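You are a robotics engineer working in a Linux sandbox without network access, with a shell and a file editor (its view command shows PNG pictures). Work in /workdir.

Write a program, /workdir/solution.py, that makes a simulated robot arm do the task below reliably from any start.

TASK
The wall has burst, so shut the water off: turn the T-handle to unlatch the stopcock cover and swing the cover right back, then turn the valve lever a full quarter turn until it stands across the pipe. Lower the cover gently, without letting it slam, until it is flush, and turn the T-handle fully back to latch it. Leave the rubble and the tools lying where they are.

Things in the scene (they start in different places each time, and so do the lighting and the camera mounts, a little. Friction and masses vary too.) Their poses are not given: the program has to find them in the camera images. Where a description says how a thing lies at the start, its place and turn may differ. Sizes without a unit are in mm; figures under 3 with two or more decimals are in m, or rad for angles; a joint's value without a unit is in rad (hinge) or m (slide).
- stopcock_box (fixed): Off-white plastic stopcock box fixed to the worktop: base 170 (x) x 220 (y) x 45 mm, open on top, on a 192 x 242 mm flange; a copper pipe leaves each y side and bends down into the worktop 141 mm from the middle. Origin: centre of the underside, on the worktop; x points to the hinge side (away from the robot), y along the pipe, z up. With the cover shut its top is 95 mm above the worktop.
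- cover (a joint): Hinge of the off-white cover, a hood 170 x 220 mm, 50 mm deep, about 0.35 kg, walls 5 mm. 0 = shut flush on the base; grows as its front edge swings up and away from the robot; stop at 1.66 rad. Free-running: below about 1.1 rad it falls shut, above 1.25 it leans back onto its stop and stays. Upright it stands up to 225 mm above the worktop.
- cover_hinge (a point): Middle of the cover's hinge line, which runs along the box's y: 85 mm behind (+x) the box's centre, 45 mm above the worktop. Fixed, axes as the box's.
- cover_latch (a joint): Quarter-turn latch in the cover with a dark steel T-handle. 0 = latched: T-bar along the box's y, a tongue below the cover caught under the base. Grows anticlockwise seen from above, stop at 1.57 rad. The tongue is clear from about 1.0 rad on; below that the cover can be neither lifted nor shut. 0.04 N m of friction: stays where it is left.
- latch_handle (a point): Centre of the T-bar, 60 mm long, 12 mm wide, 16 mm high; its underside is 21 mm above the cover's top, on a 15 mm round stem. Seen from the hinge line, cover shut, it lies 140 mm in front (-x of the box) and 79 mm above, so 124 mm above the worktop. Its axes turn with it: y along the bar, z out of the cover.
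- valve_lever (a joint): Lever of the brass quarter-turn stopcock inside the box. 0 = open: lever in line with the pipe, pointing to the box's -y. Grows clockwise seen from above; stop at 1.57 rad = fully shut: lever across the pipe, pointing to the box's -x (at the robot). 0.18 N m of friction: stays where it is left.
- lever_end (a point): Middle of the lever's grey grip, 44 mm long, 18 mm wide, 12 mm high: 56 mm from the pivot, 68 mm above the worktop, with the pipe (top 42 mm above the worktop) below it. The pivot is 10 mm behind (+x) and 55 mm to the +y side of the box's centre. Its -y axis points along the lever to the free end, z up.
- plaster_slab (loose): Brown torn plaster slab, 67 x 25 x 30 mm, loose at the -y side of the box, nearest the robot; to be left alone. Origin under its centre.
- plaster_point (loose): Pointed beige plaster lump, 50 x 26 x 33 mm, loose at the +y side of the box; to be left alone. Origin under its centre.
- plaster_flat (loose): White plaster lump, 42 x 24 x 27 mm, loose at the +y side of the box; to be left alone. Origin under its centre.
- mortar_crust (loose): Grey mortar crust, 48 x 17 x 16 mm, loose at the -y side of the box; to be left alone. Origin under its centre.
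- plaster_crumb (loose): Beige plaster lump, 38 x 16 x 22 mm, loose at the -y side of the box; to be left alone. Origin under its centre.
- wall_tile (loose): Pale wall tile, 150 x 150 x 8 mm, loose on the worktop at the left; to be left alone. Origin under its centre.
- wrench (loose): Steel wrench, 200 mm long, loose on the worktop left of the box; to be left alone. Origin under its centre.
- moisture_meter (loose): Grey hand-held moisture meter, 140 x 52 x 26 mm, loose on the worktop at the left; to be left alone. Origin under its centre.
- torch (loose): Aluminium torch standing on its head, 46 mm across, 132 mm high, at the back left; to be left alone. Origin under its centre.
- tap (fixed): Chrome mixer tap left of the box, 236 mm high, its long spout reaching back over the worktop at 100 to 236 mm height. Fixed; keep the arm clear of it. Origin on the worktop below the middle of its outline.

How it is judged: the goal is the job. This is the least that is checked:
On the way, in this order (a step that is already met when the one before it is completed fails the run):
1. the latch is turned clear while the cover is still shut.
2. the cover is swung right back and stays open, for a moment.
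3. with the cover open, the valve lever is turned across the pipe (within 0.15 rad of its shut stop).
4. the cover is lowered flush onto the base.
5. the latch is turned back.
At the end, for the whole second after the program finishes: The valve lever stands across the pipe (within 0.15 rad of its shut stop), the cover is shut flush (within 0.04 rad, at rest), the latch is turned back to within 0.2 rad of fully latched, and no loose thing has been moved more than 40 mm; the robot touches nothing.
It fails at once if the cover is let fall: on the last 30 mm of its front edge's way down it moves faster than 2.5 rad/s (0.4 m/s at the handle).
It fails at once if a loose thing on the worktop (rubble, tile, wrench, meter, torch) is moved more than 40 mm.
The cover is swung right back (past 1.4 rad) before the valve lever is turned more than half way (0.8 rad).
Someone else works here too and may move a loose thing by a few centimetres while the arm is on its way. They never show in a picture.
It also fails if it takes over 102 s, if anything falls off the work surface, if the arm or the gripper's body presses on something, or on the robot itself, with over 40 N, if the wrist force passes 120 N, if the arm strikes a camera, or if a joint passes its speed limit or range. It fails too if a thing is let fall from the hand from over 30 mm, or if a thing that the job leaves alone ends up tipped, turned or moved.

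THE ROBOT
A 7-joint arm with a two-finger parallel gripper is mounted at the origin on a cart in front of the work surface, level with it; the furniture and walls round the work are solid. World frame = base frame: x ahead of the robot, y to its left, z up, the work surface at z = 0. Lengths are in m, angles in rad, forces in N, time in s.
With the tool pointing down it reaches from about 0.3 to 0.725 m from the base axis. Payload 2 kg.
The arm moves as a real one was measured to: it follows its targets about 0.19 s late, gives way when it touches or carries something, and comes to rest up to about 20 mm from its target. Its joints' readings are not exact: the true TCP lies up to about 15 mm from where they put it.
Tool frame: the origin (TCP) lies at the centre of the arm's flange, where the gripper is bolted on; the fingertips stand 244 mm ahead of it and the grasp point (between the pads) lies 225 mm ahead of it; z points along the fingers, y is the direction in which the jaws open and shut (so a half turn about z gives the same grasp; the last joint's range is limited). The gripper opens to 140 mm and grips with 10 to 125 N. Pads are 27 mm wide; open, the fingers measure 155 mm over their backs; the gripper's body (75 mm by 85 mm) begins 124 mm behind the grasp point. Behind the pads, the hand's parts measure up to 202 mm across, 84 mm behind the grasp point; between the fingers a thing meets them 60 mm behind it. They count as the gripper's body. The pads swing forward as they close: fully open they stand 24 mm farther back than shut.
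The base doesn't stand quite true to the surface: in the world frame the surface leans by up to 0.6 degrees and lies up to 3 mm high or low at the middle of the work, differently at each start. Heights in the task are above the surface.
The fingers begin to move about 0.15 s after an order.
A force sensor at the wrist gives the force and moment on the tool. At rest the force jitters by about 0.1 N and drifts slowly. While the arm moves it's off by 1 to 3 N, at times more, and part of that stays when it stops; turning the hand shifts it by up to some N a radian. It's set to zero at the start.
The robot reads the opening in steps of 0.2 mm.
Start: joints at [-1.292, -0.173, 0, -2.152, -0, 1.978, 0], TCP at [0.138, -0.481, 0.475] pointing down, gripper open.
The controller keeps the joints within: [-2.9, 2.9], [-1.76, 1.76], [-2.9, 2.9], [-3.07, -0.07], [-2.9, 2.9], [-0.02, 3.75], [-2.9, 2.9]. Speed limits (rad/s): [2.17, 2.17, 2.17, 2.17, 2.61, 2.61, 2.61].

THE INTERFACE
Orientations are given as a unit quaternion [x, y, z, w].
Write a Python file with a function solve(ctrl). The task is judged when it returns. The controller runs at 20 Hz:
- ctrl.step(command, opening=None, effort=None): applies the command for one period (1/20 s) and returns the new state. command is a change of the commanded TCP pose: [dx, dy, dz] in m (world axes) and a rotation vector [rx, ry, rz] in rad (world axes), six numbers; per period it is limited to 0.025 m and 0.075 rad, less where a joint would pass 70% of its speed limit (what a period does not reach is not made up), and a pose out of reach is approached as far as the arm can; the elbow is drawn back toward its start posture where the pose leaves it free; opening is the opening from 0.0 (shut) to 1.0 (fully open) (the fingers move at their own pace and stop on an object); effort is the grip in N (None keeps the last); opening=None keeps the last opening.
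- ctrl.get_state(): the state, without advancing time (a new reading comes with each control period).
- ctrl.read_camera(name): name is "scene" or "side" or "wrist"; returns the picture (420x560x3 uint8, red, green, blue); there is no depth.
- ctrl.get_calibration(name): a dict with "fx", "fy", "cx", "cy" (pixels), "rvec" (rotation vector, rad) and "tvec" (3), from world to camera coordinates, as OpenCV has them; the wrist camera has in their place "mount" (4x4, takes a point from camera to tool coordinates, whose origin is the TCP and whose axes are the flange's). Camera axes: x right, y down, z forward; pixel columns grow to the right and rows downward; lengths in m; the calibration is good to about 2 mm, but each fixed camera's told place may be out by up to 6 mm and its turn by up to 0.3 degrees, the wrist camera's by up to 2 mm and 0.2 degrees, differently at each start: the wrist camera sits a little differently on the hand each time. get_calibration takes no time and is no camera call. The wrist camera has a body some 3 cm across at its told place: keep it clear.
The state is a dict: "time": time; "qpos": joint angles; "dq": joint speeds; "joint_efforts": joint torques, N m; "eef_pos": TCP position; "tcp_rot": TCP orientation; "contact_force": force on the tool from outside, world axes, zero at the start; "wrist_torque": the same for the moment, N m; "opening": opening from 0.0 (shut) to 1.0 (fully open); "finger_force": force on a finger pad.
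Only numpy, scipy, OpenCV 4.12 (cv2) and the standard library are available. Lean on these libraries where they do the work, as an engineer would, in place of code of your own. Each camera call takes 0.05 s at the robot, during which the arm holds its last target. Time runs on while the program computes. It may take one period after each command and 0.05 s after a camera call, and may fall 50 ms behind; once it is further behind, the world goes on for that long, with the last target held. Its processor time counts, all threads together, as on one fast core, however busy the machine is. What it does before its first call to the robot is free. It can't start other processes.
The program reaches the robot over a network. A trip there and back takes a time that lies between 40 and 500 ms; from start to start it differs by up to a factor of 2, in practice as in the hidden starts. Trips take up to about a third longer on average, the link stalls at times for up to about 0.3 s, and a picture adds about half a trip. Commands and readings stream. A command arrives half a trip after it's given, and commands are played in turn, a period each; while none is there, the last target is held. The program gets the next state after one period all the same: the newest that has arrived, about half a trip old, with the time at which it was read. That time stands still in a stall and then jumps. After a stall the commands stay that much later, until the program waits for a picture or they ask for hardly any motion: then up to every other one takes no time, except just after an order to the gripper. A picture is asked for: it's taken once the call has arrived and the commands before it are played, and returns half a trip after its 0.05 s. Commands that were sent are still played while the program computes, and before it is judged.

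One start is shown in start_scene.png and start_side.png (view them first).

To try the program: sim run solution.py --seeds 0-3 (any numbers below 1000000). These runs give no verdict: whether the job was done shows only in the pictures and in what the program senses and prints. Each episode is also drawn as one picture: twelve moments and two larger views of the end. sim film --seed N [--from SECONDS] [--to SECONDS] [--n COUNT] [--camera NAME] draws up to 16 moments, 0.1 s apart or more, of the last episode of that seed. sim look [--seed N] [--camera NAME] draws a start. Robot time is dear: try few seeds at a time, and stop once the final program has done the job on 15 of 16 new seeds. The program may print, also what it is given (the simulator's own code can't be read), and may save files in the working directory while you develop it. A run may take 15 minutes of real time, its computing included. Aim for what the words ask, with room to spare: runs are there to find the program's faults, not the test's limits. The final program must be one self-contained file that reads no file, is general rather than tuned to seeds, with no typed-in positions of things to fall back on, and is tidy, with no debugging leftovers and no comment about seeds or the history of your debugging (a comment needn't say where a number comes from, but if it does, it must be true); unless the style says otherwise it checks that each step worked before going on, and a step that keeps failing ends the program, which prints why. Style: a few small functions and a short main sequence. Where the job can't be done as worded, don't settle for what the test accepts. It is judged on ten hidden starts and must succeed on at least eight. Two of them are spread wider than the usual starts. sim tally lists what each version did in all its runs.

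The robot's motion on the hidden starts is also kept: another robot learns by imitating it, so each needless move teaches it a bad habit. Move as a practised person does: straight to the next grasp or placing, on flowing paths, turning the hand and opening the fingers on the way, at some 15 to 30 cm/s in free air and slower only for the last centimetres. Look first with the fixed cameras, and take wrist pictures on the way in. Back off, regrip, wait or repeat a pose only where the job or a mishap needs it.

View /workdir/start_scene.png

View /workdir/start_side.png

```bash
cd /workdir; ls -la; sim --help; sim run --help; sim film --help; sim look --help; nproc; python3 -V
```

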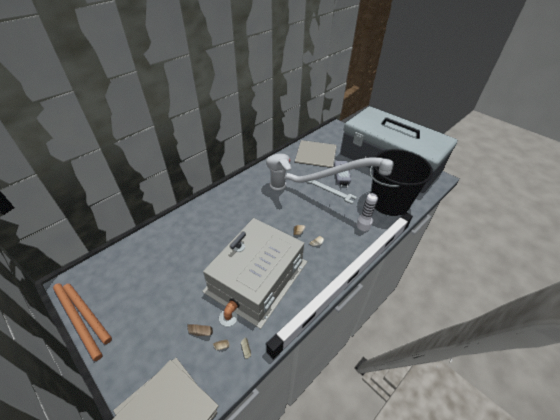

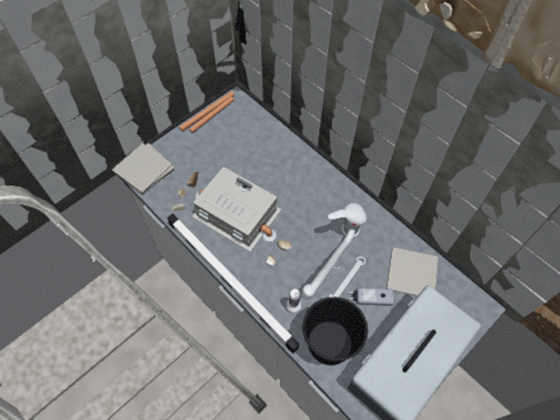

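```text
total 752
drwxr-xr-x  3 agent agent   4096 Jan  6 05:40 .
drwxr-xr-x 23 root  root    4096 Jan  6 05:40 ..
drwxr-xr-x  2 agent agent   4096 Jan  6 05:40 pics
-rw-r--r--  1 agent agent 336417 Jan  1  1970 start_scene.png
-rw-r--r--  1 agent agent 415530 Jan  1  1970 start_side.png
usage: sim [-h] {run,look,film,tally} ...

positional arguments:
  {run,look,film,tally}

options:
  -h, --help            show this help message and exit
usage: sim run [-h] [--seeds SEEDS] [--film] program

positional arguments:
  program

options:
  -h, --help     show this help message and exit
  --seeds SEEDS
  --film
usage: sim film [-h] [--seed SEED] [--from START] [--to STOP] [--n N]
                [--camera CAMERA]

options:
  -h, --help       show this help message and exit
  --seed SEED
  --from START
  --to STOP
  --n N
  --camera CAMERA
usage: sim look [-h] [--seed SEED] [--camera CAMERA]

options:
  -h, --help       show this help message and exit
  --seed SEED
  --camera CAMERA
4
Python 3.13.15
```

```bash
cd /workdir; mkdir -p d; cat > probe.py <<'E'
import numpy as np, cv2, pickle, time
def solve(ctrl):
    s=ctrl.get_state(); print(s)
    out={}
    for n in ("scene","side","wrist"):
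        c=ctrl.get_calibration(n); print(n,c)
        out[n]=(ctrl.read_camera(n),c)
        print(ctrl.get_state()['time'])
        if 'rvec' in c:
            R=cv2.Rodrigues(np.array(c['rvec']))[0]; print('pos',-R.T@np.array(c['tvec']))
    pickle.dump(out,open('d/p_%d.pkl'%(abs(out['scene'][1]['tvec'][0])*1e7%100000),'wb'))
E
sim run probe.py --seeds 0-1; ls d pics; sim look --seed 2; sim look --seed 3 --camera wrist
```

```text
seed 0: ran (2.18 s)
  peaks (forces smoothed over 0.04 s; joint_speed as a share of its limit): {'wrist_N': 0.05, 'joint_speed': 0.0}
  printed:
    {'time': 0.0, 'qpos': array([-1.29200761e+00, -1.70602990e-01,  1.47480505e-05, -2.15260021e+00,
           -1.41514260e-07,  1.97839848e+00,  1.44615067e-05]), 'dq': array([-0.00364895, -0.00076476, -0.00282115,  0.00038335,  0.0015999 ,
            0.00605303,  0.00080429]), 'joint_efforts': array([ -0.05704465, -26.09219292,  -0.22325752,  24.22496448,
             0.64821742,   2.64385657,  -0.02720384]), 'eef_pos': array([ 0.13766734, -0.48091744,  0.47327119]), 'tcp_rot': array([ 0.79849462, -0.60199925, -0.0014376 , -0.00108215]), 'contact_force': array([0., 0., 0.]), 'wrist_torque': array([-0.00152784, -0.00098826, -0.00229811]), 'finger_force': 0.0, 'opening': 0.9999428571428571}
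    scene {'fx': 327.3154297370497, 'fy': 327.3154297370497, 'cx': 275.728461100059, 'cy': 211.77601743116216, 'rvec': array([ 2.21079521,  0.90685268, -0.39504361]), 'tvec': array([-0.41134259, -0.14840817,  1.26438573])}
    0.2167
    pos [ 1.00588791 -0.41000067  0.78101726]
    side {'fx': 515.7921536343833, 'fy': 515.7921536343833, 'cx': 278.4798494018193, 'cy': 207.54341115852168, 'rvec': array([ 1.04249963,  2.67129446, -0.71115225]), 'tvec': array([ 0.34376089, -0.2982222 ,  1.94349711])}
    0.525
    pos [1.08250962 0.66846512 1.53805602]
    wrist {'fx': 356.93741255452494, 'fy': 356.93741255452494, 'cx': 281.2878509617228, 'cy': 205.66754031847705, 'mount': array([[-1.35149234e-05,  9.76410325e-01,  2.15923311e-01,
            -7.13103939e-02],
           [-9.99999538e-01,  1.94389355e-04, -9.41624550e-04,
             2.03176587e-02],
           [-9.61385126e-04, -2.15923224e-01,  9.76409871e-01,
             1.91520375e-02],
           [ 0.00000000e+00,  0.00000000e+00,  0.00000000e+00,
             1.00000000e+00]])}
    0.8083
seed 1: ran (1.81 s)
  peaks (forces smoothed over 0.04 s; joint_speed as a share of its limit): {'wrist_N': 0.09, 'joint_speed': 0.0}
  printed:
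    {'time': 0.0, 'qpos': array([-1.29199817e+00, -1.70605128e-01,  1.80890486e-06, -2.15261389e+00,
            2.59378140e-06,  1.97842183e+00, -3.89478425e-06]), 'dq': array([-0.00300442, -0.00048122,  0.00379304,  0.00229794,  0.00220828,
            0.00355583,  0.00156522]), 'joint_efforts': array([  0.19638346, -26.17319194,   0.07661778,  24.22951703,
             0.67612614,   2.642865  ,  -0.0283714 ]), 'eef_pos': array([ 0.13766552, -0.48091762,  0.47326784]), 'tcp_rot': array([ 0.79849883, -0.60199368, -0.00143146, -0.00108049]), 'contact_force': array([0., 0., 0.]), 'wrist_torque': array([ 0.0022678 , -0.00518863,  0.00153511]), 'finger_force': 0.0, 'opening': 0.9999428571428571}
    scene {'fx': 327.3154297370497, 'fy': 327.3154297370497, 'cx': 275.728461100059, 'cy': 211.77601743116216, 'rvec': array([ 2.23034346,  0.90237472, -0.37043352]), 'tvec': array([-0.46472066, -0.17187001,  1.25297324])}
    0.1333
    pos [ 1.02839799 -0.38683242  0.77987486]
    side {'fx': 515.7921536343833, 'fy': 515.7921536343833, 'cx': 278.4798494018193, 'cy': 207.54341115852168, 'rvec': array([ 1.04577054,  2.66034953, -0.72232668]), 'tvec': array([ 0.34776998, -0.30010222,  1.97394348])}
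    0.3
    pos [1.11268865 0.68286016 1.55018842]
    wrist {'fx': 356.93741255452494, 'fy': 356.93741255452494, 'cx': 281.2878509617228, 'cy': 205.66754031847705, 'mount': array([[-1.35149234e-05,  9.76410325e-01,  2.15923311e-01,
            -7.13101545e-02],
           [-9.99999538e-01,  1.94389355e-04, -9.41624550e-04,
             2.03158476e-02],
           [-9.61385126e-04, -2.15923224e-01,  9.76409871e-01,
             1.91503476e-02],
           [ 0.00000000e+00,  0.00000000e+00,  0.00000000e+00,
             1.00000000e+00]])}
    0.4667
2 run
d:
p_13425.pkl
p_47206.pkl

pics:
picture: /workdir/pics/look_1.png
picture: /workdir/pics/look_2.png
```

View /workdir/pics/look_1.png

View /workdir/pics/look_2.png

```bash
cd /workdir; ls -la . pics d; sim tally
```

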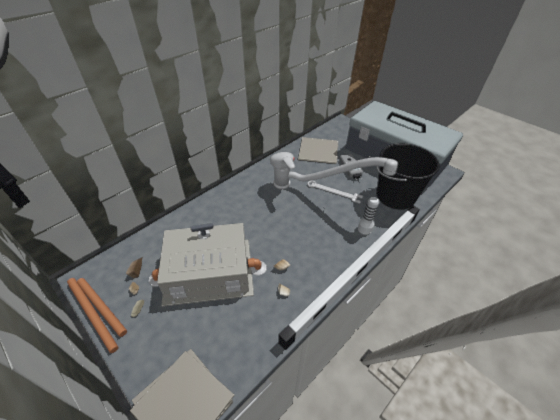

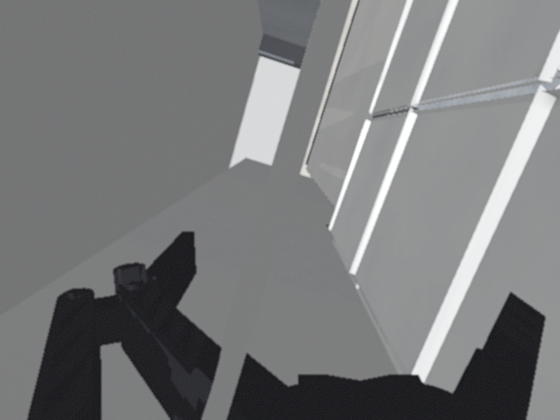

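```text
.:
total 760
drwxr-xr-x  4 agent agent   4096 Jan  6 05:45 .
drwxr-xr-x 23 root  root    4096 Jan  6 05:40 ..
drwxr-xr-x  2 agent agent   4096 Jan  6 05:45 d
drwxr-xr-x  2 agent agent   4096 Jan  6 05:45 pics
-rw-r--r--  1 agent agent    468 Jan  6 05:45 probe.py
-rw-r--r--  1 agent agent 336417 Jan  1  1970 start_scene.png
-rw-r--r--  1 agent agent 415530 Jan  1  1970 start_side.png

d:
total 4152
drwxr-xr-x 2 agent agent    4096 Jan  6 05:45 .
drwxr-xr-x 4 agent agent    4096 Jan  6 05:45 ..
-rw-r--r-- 1 agent agent 2117689 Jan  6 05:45 p_13425.pkl
-rw-r--r-- 1 agent agent 2117689 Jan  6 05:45 p_47206.pkl

pics:
total 628
drwxr-xr-x 2 agent agent   4096 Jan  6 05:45 .
drwxr-xr-x 4 agent agent   4096 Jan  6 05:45 ..
-rw-r--r-- 1 agent agent 331808 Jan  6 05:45 look_1.png
-rw-r--r-- 1 agent agent 295031 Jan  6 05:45 look_2.png
version 1, probe.py: 2 runs, on seeds 0-1; peak wrist force 0 N, highest fall 0 mm, largest shift of a thing to be left alone 0 mm
The program as it stands hasn't run.
```

```bash
cd /workdir; rm d/*; cat > probe.py <<'E'
import numpy as np, cv2, pickle, time, glob
def solve(ctrl):
    out={}
    for n in ("scene","side"):
        out[n]=(ctrl.read_camera(n),ctrl.get_calibration(n))
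    k=int(abs(out['scene'][1]['tvec'][0])*1e7%100000); print('key',k)
    pickle.dump(out,open('d/p_%d.pkl'%k,'wb'))
E
sim run probe.py --seeds 0-11 > o.txt; python3 - <<'E'
import re,os
t=open('o.txt').read()
for s,k in re.findall(r'seed (\d+):.*?key (\d+)',t,re.S): os.rename(f'd/p_{k}.pkl',f'd/s{s}.pkl')
E
cat > top.py <<'E'
import numpy as np,cv2,pickle
def top(img,c,z,x0=0.2,x1=0.9,y0=-0.6,y1=0.4,res=0.002):
    xs=np.arange(x1,x0,-res); ys=np.arange(y1,y0,-res)
    X,Y=np.meshgrid(xs,ys,indexing='ij')
    P=np.stack([X,Y,X*0+z],-1)@cv2.Rodrigues(c['rvec'])[0].T+c['tvec']
    return cv2.remap(img,(P[...,0]/P[...,2]*c['fx']+c['cx']).astype('f'),(P[...,1]/P[...,2]*c['fy']+c['cy']).astype('f'),cv2.INTER_CUBIC)
if __name__=='__main__':
  for n in('scene','side'):
    T=[top(*pickle.load(open(f'd/s{s}.pkl','rb'))[n],0.095) for s in range(12)]
    cv2.imwrite(f'pics/top_{n}.png',np.vstack([np.hstack(T[i:i+3]) for i in range(0,12,3)])[...,::-1])
E
python3 top.py; ls pics
```

View /workdir/pics/top_scene.png

View /workdir/pics/top_side.png

```text
look_1.png
look_2.png
top_scene.png
top_side.png
```

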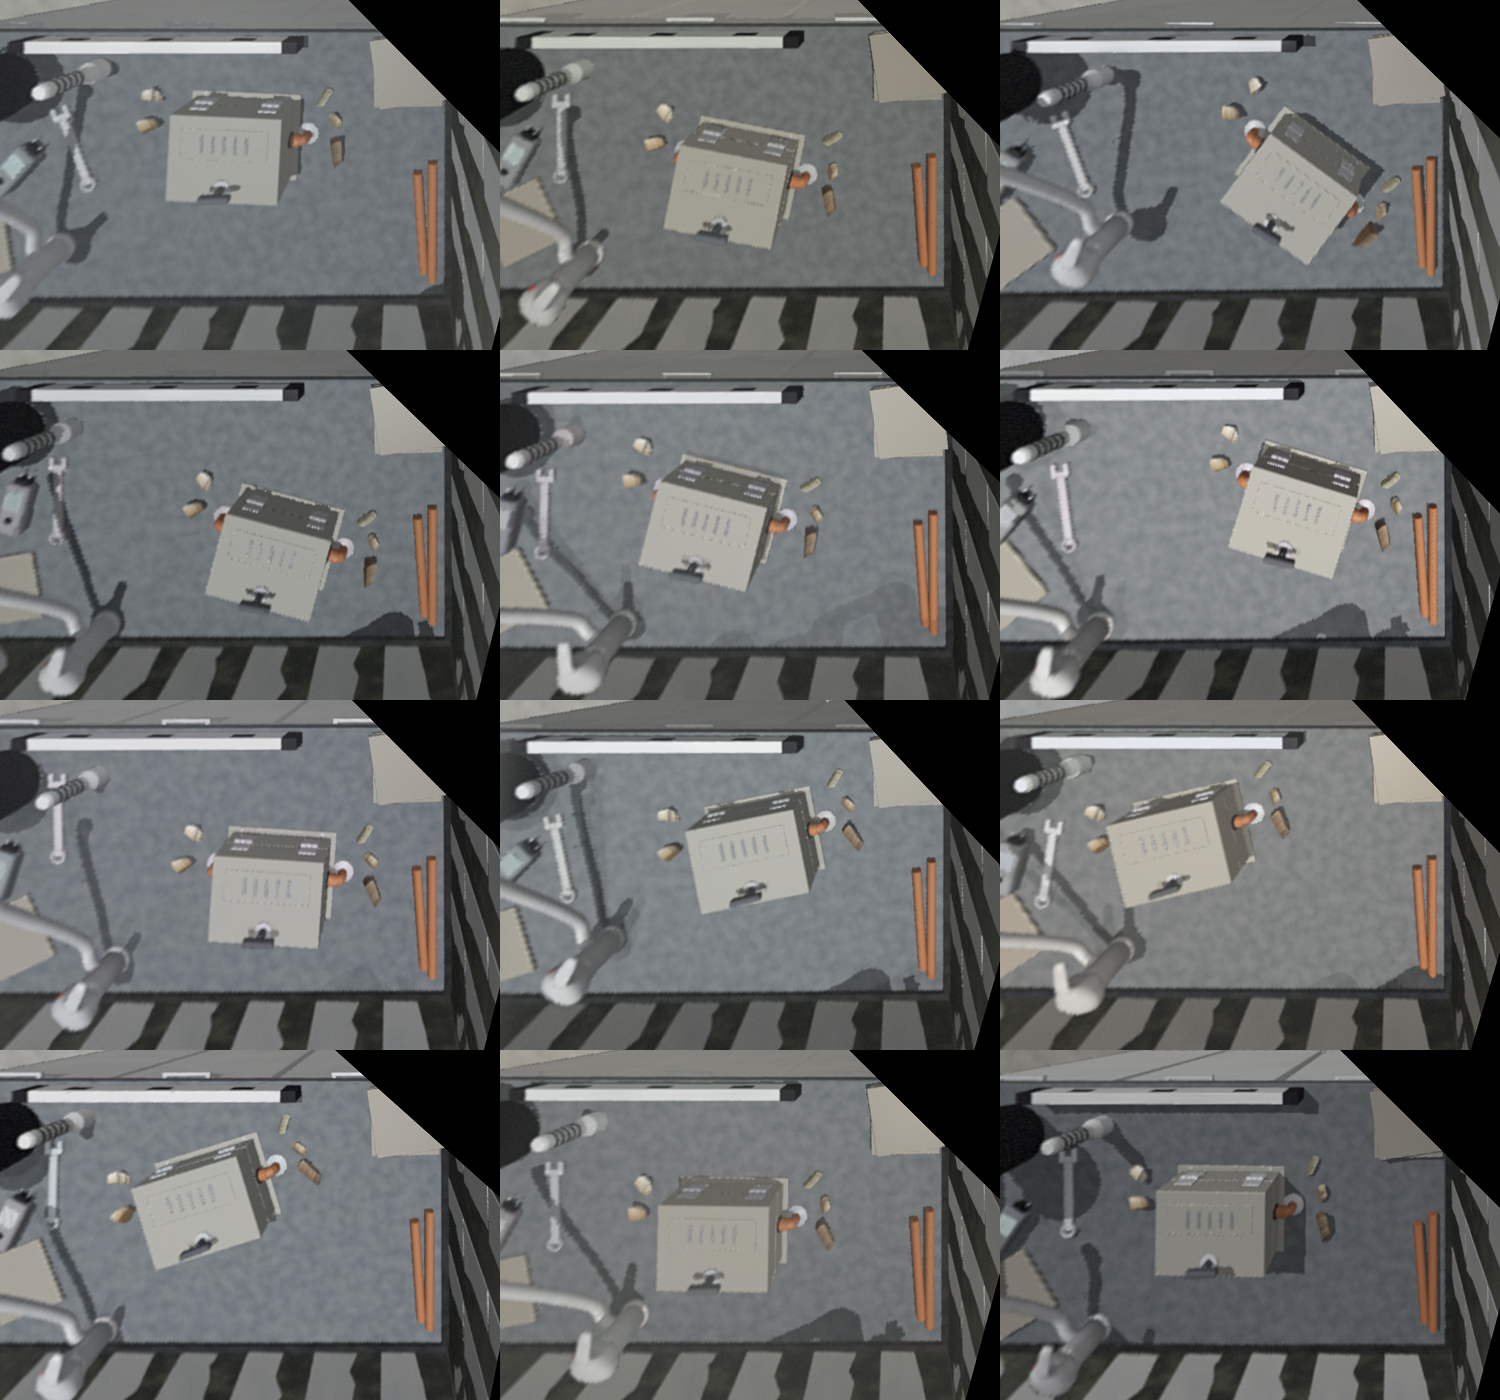

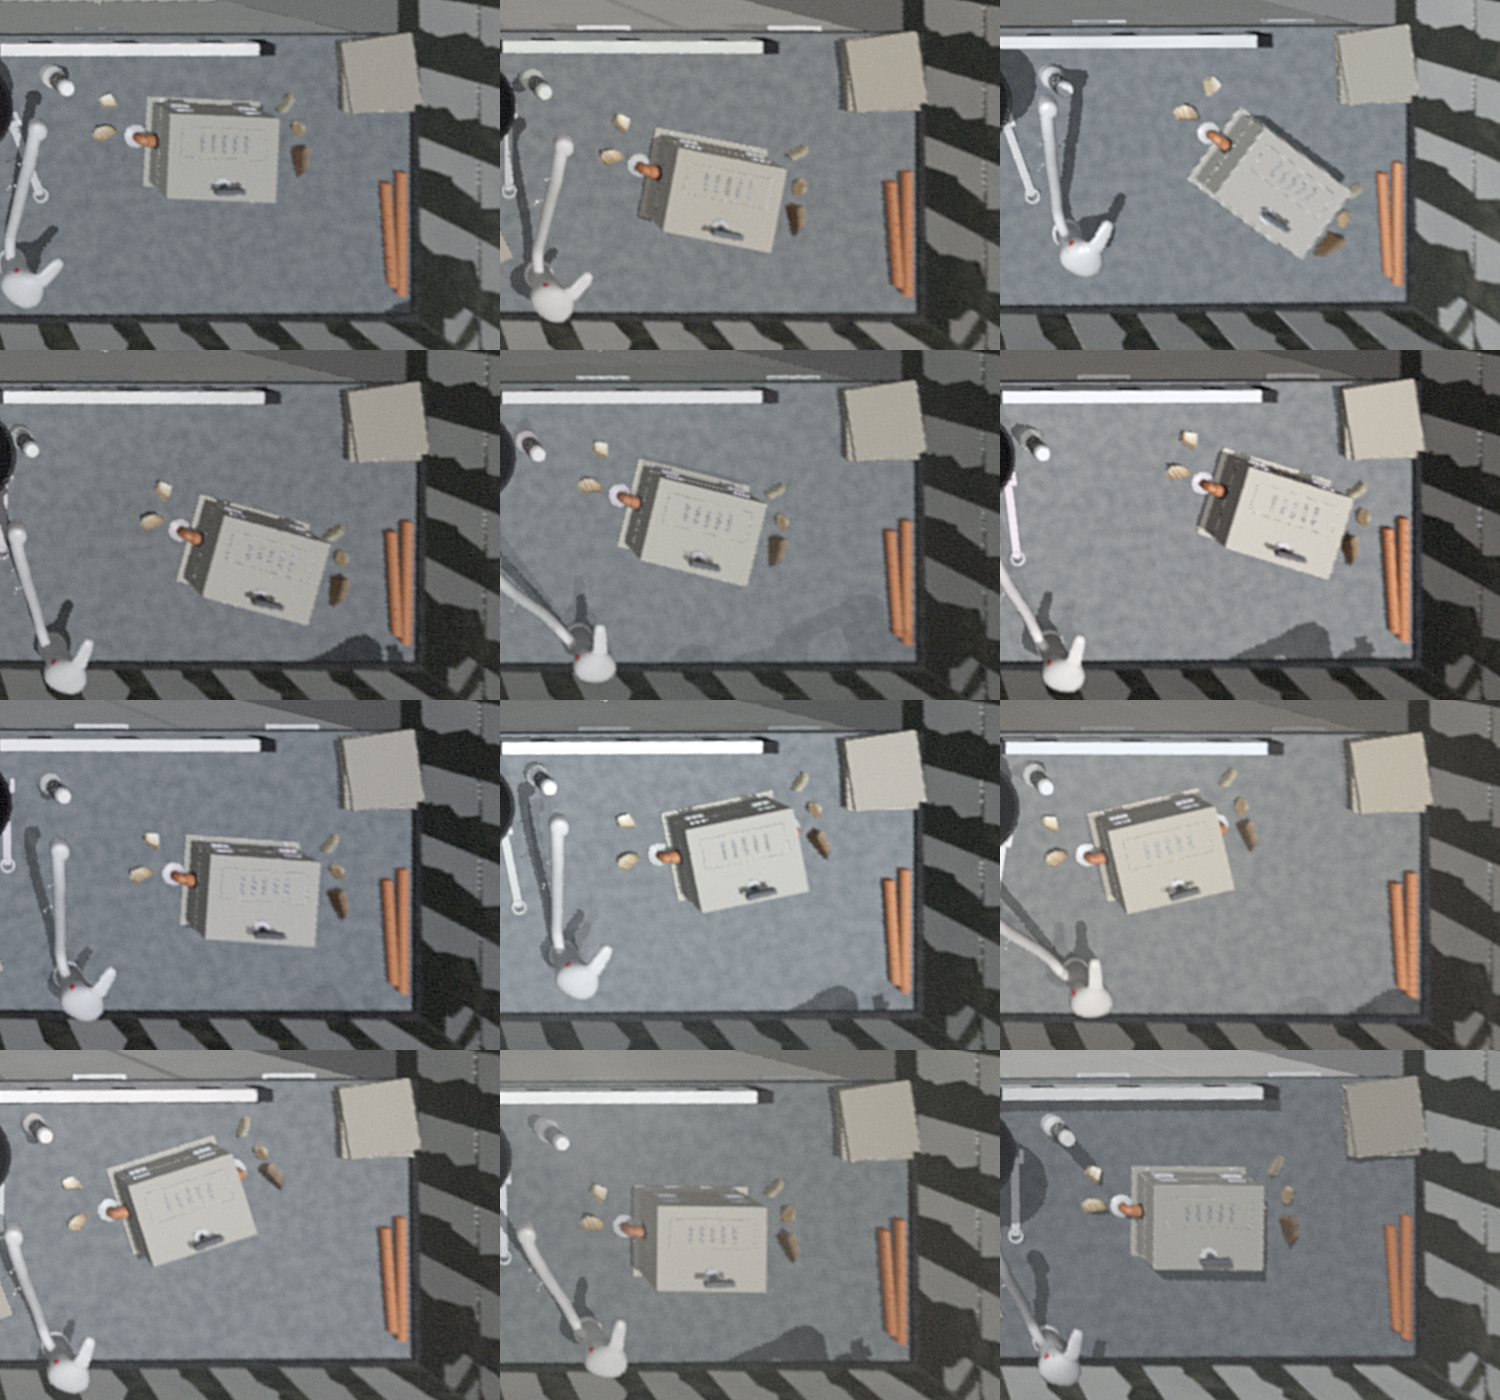

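```bash
cd /workdir; cat > lib.py <<'E'
import cv2, numpy as np
from scipy.spatial.transform import Rotation as Rot
def pose(p=(0,0,0), r=(0,0,0)):
    T=np.eye(4); T[:3,:3]=Rot.from_rotvec(r).as_matrix(); T[:3,3]=p; return T
def project(view, pts):
    img,c,T=view
    p=pts@T[:3,:3].T+T[:3,3]
    return p[...,:2]/p[...,2:]*[c['fx'],c['fy']]+[c['cx'],c['cy']]
def sample(view,pts):
    return cv2.remap(view[0],project(view,pts).astype('f'),None,cv2.INTER_LINEAR,borderMode=cv2.BORDER_REPLICATE)
def find_box(views):
    res=0.004
    grid=np.stack(np.meshgrid(np.arange(.2,.9,res),np.arange(-.5,.4,res),[.095],indexing='ij'),-1)[:,:,0]
    tops=[sample(v,grid).astype('f')[...,0] for v in views]
    top=np.minimum(*[t/np.median(t) for t in tops]).clip(1,1.4)
    u,v=np.mgrid[-42:43,-42:43]*res
    best=(-1,)
    for yaw in np.radians(np.arange(-70,71,2)):
        d=np.maximum(abs(u*np.cos(yaw)+v*np.sin(yaw))-.085,abs(v*np.cos(yaw)-u*np.sin(yaw))-.11)
        s=cv2.matchTemplate(top,np.clip(.5-d/res,0,1).astype('f'),cv2.TM_CCOEFF_NORMED)
        _,m,_,(j,i)=cv2.minMaxLoc(s)
        if m>best[0]: best=(m,grid[i+42,j+42],yaw)
    return best
if __name__=='__main__':
    import pickle,time
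    for s in range(12):
        o=pickle.load(open(f'd/s{s}.pkl','rb'))
        t=time.process_time()
        print(s,find_box([(i,c,pose(c['tvec'],c['rvec'])) for i,c in o.values()]),time.process_time()-t)
E
python3 lib.py
sed '/__main__/,$d' lib.py > probe.py; cat >> probe.py <<'E'
import pickle
def solve(ctrl):
    vs=[]
    for n in('scene','side'):
        c=ctrl.get_calibration(n); vs.append((ctrl.read_camera(n),c,pose(c['tvec'],c['rvec'])))
    m,p,yaw=find_box(vs); print(m,p,yaw)
    B=pose([p[0],p[1],0],[0,0,yaw])
    s=ctrl.get_state(); cmd=[pose(s['eef_pos'],Rot.from_quat(s['tcp_rot']).as_rotvec())]
    log=[];pics=[]
    def go(T,op=None):
        C=cmd[0]
        s=ctrl.step(np.r_[T[:3,3]-C[:3,3],Rot.from_matrix(T[:3,:3]@C[:3,:3].T).as_rotvec()],op); cmd[0]=T; log.append((T,s))
    def move(G,dur,op=None,hold=25):
        A=cmd[0]; n=int(dur*20); rv=Rot.from_matrix(G[:3,:3]@A[:3,:3].T).as_rotvec()
        for i in range(1,n+1):
            u=i/n;u=u*u*(3-2*u)
            T=pose(r=rv*u)@A; T[:3,3]=A[:3,3]+u*(G[:3,3]-A[:3,3]); go(T,op)
        for i in range(hold): go(G)
        pics.append((ctrl.read_camera('wrist'),ctrl.get_state()))
    def hand(p,yaw,tilt=0): return B@pose(p,[0,0,yaw])@pose(r=[0,-tilt,0])@pose(r=[np.pi,0,0])@pose([0,0,-.235])
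    move(hand([-.055,.02,.21],-np.pi/2),3,.35)
    move(hand([-.055,.02,.17],-np.pi/2),1)
    move(hand([-.075,0,.17],0),2,.086)
    move(hand([.17,0,.23],0,.3),2)
    move(hand([0,0,.19],np.pi/2),2)
    move(hand([-.055,.02,.21],-np.pi/2+.01),4,.35)
    pickle.dump((B,log,pics,ctrl.get_calibration('wrist')),open('d/dyn%d.pkl'%round(p[0]*1000),'wb'))
E
sim run probe.py --seeds 2,8; ls d
```

```text
0 (0.9294041991233826, array([ 0.584, -0.044,  0.095]), np.float64(-0.03490658503988659)) 0.06434790600000007
1 (0.9286600351333618, array([ 0.504, -0.048,  0.095]), np.float64(-0.20943951023931956)) 0.06059951099999994
2 (0.9038289785385132, array([ 0.508, -0.168,  0.095]), np.float64(-0.6283185307179586)) 0.060142822999999845
3 (0.9163413047790527, array([ 0.46 , -0.132,  0.095]), np.float64(-0.2792526803190927)) 0.060129812000000005
4 (0.9284114241600037, array([ 0.532, -0.004,  0.095]), np.float64(-0.24434609527920614)) 0.05967557999999995
5 (0.9239851236343384, array([ 0.556, -0.18 ,  0.095]), np.float64(-0.2792526803190927)) 0.05739378100000003
6 (0.9283662438392639, array([ 0.5  , -0.128,  0.095]), np.float64(-0.06981317007977318)) 0.05866047600000002
7 (0.9178776741027832, array([ 0.576, -0.096,  0.095]), np.float64(0.20943951023931956)) 0.05835173299999985
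8 (0.8736589550971985, array([0.584, 0.06 , 0.095]), np.float64(0.24434609527920614)) 0.0594075810000001
9 (0.9127615094184875, array([0.576, 0.012, 0.095]), np.float64(0.2792526803190927)) 0.059154377000000036
10 (0.9445646405220032, array([ 0.504, -0.024,  0.095]), np.float64(-0.03490658503988659)) 0.05831614800000007
11 (0.8764566779136658, array([ 0.548, -0.016,  0.095]), np.float64(0.0)) 0.059648485999999945
seed 2: ran (25.07 s)
  peaks (forces smoothed over 0.04 s; joint_speed as a share of its limit): {'wrist_N': 0.79, 'joint_speed': 0.46}
  printed:
    0.9038265347480774 [ 0.508 -0.168  0.095] -0.6283185307179586
seed 8: ran (24.79 s)
  peaks (forces smoothed over 0.04 s; joint_speed as a share of its limit): {'wrist_N': 2.87, 'joint_speed': 0.46}
  printed:
    0.873668372631073 [0.584 0.06  0.095] 0.24434609527920614
seed 2 drawn, picture: /workdir/pics/film_16_2.png
seed 8 drawn, picture: /workdir/pics/film_16_8.png
2 run
dyn508.pkl
dyn584.pkl
s0.pkl
s1.pkl
s10.pkl
s11.pkl
s2.pkl
s3.pkl
s4.pkl
s5.pkl
s6.pkl
s7.pkl
s8.pkl
s9.pkl
```

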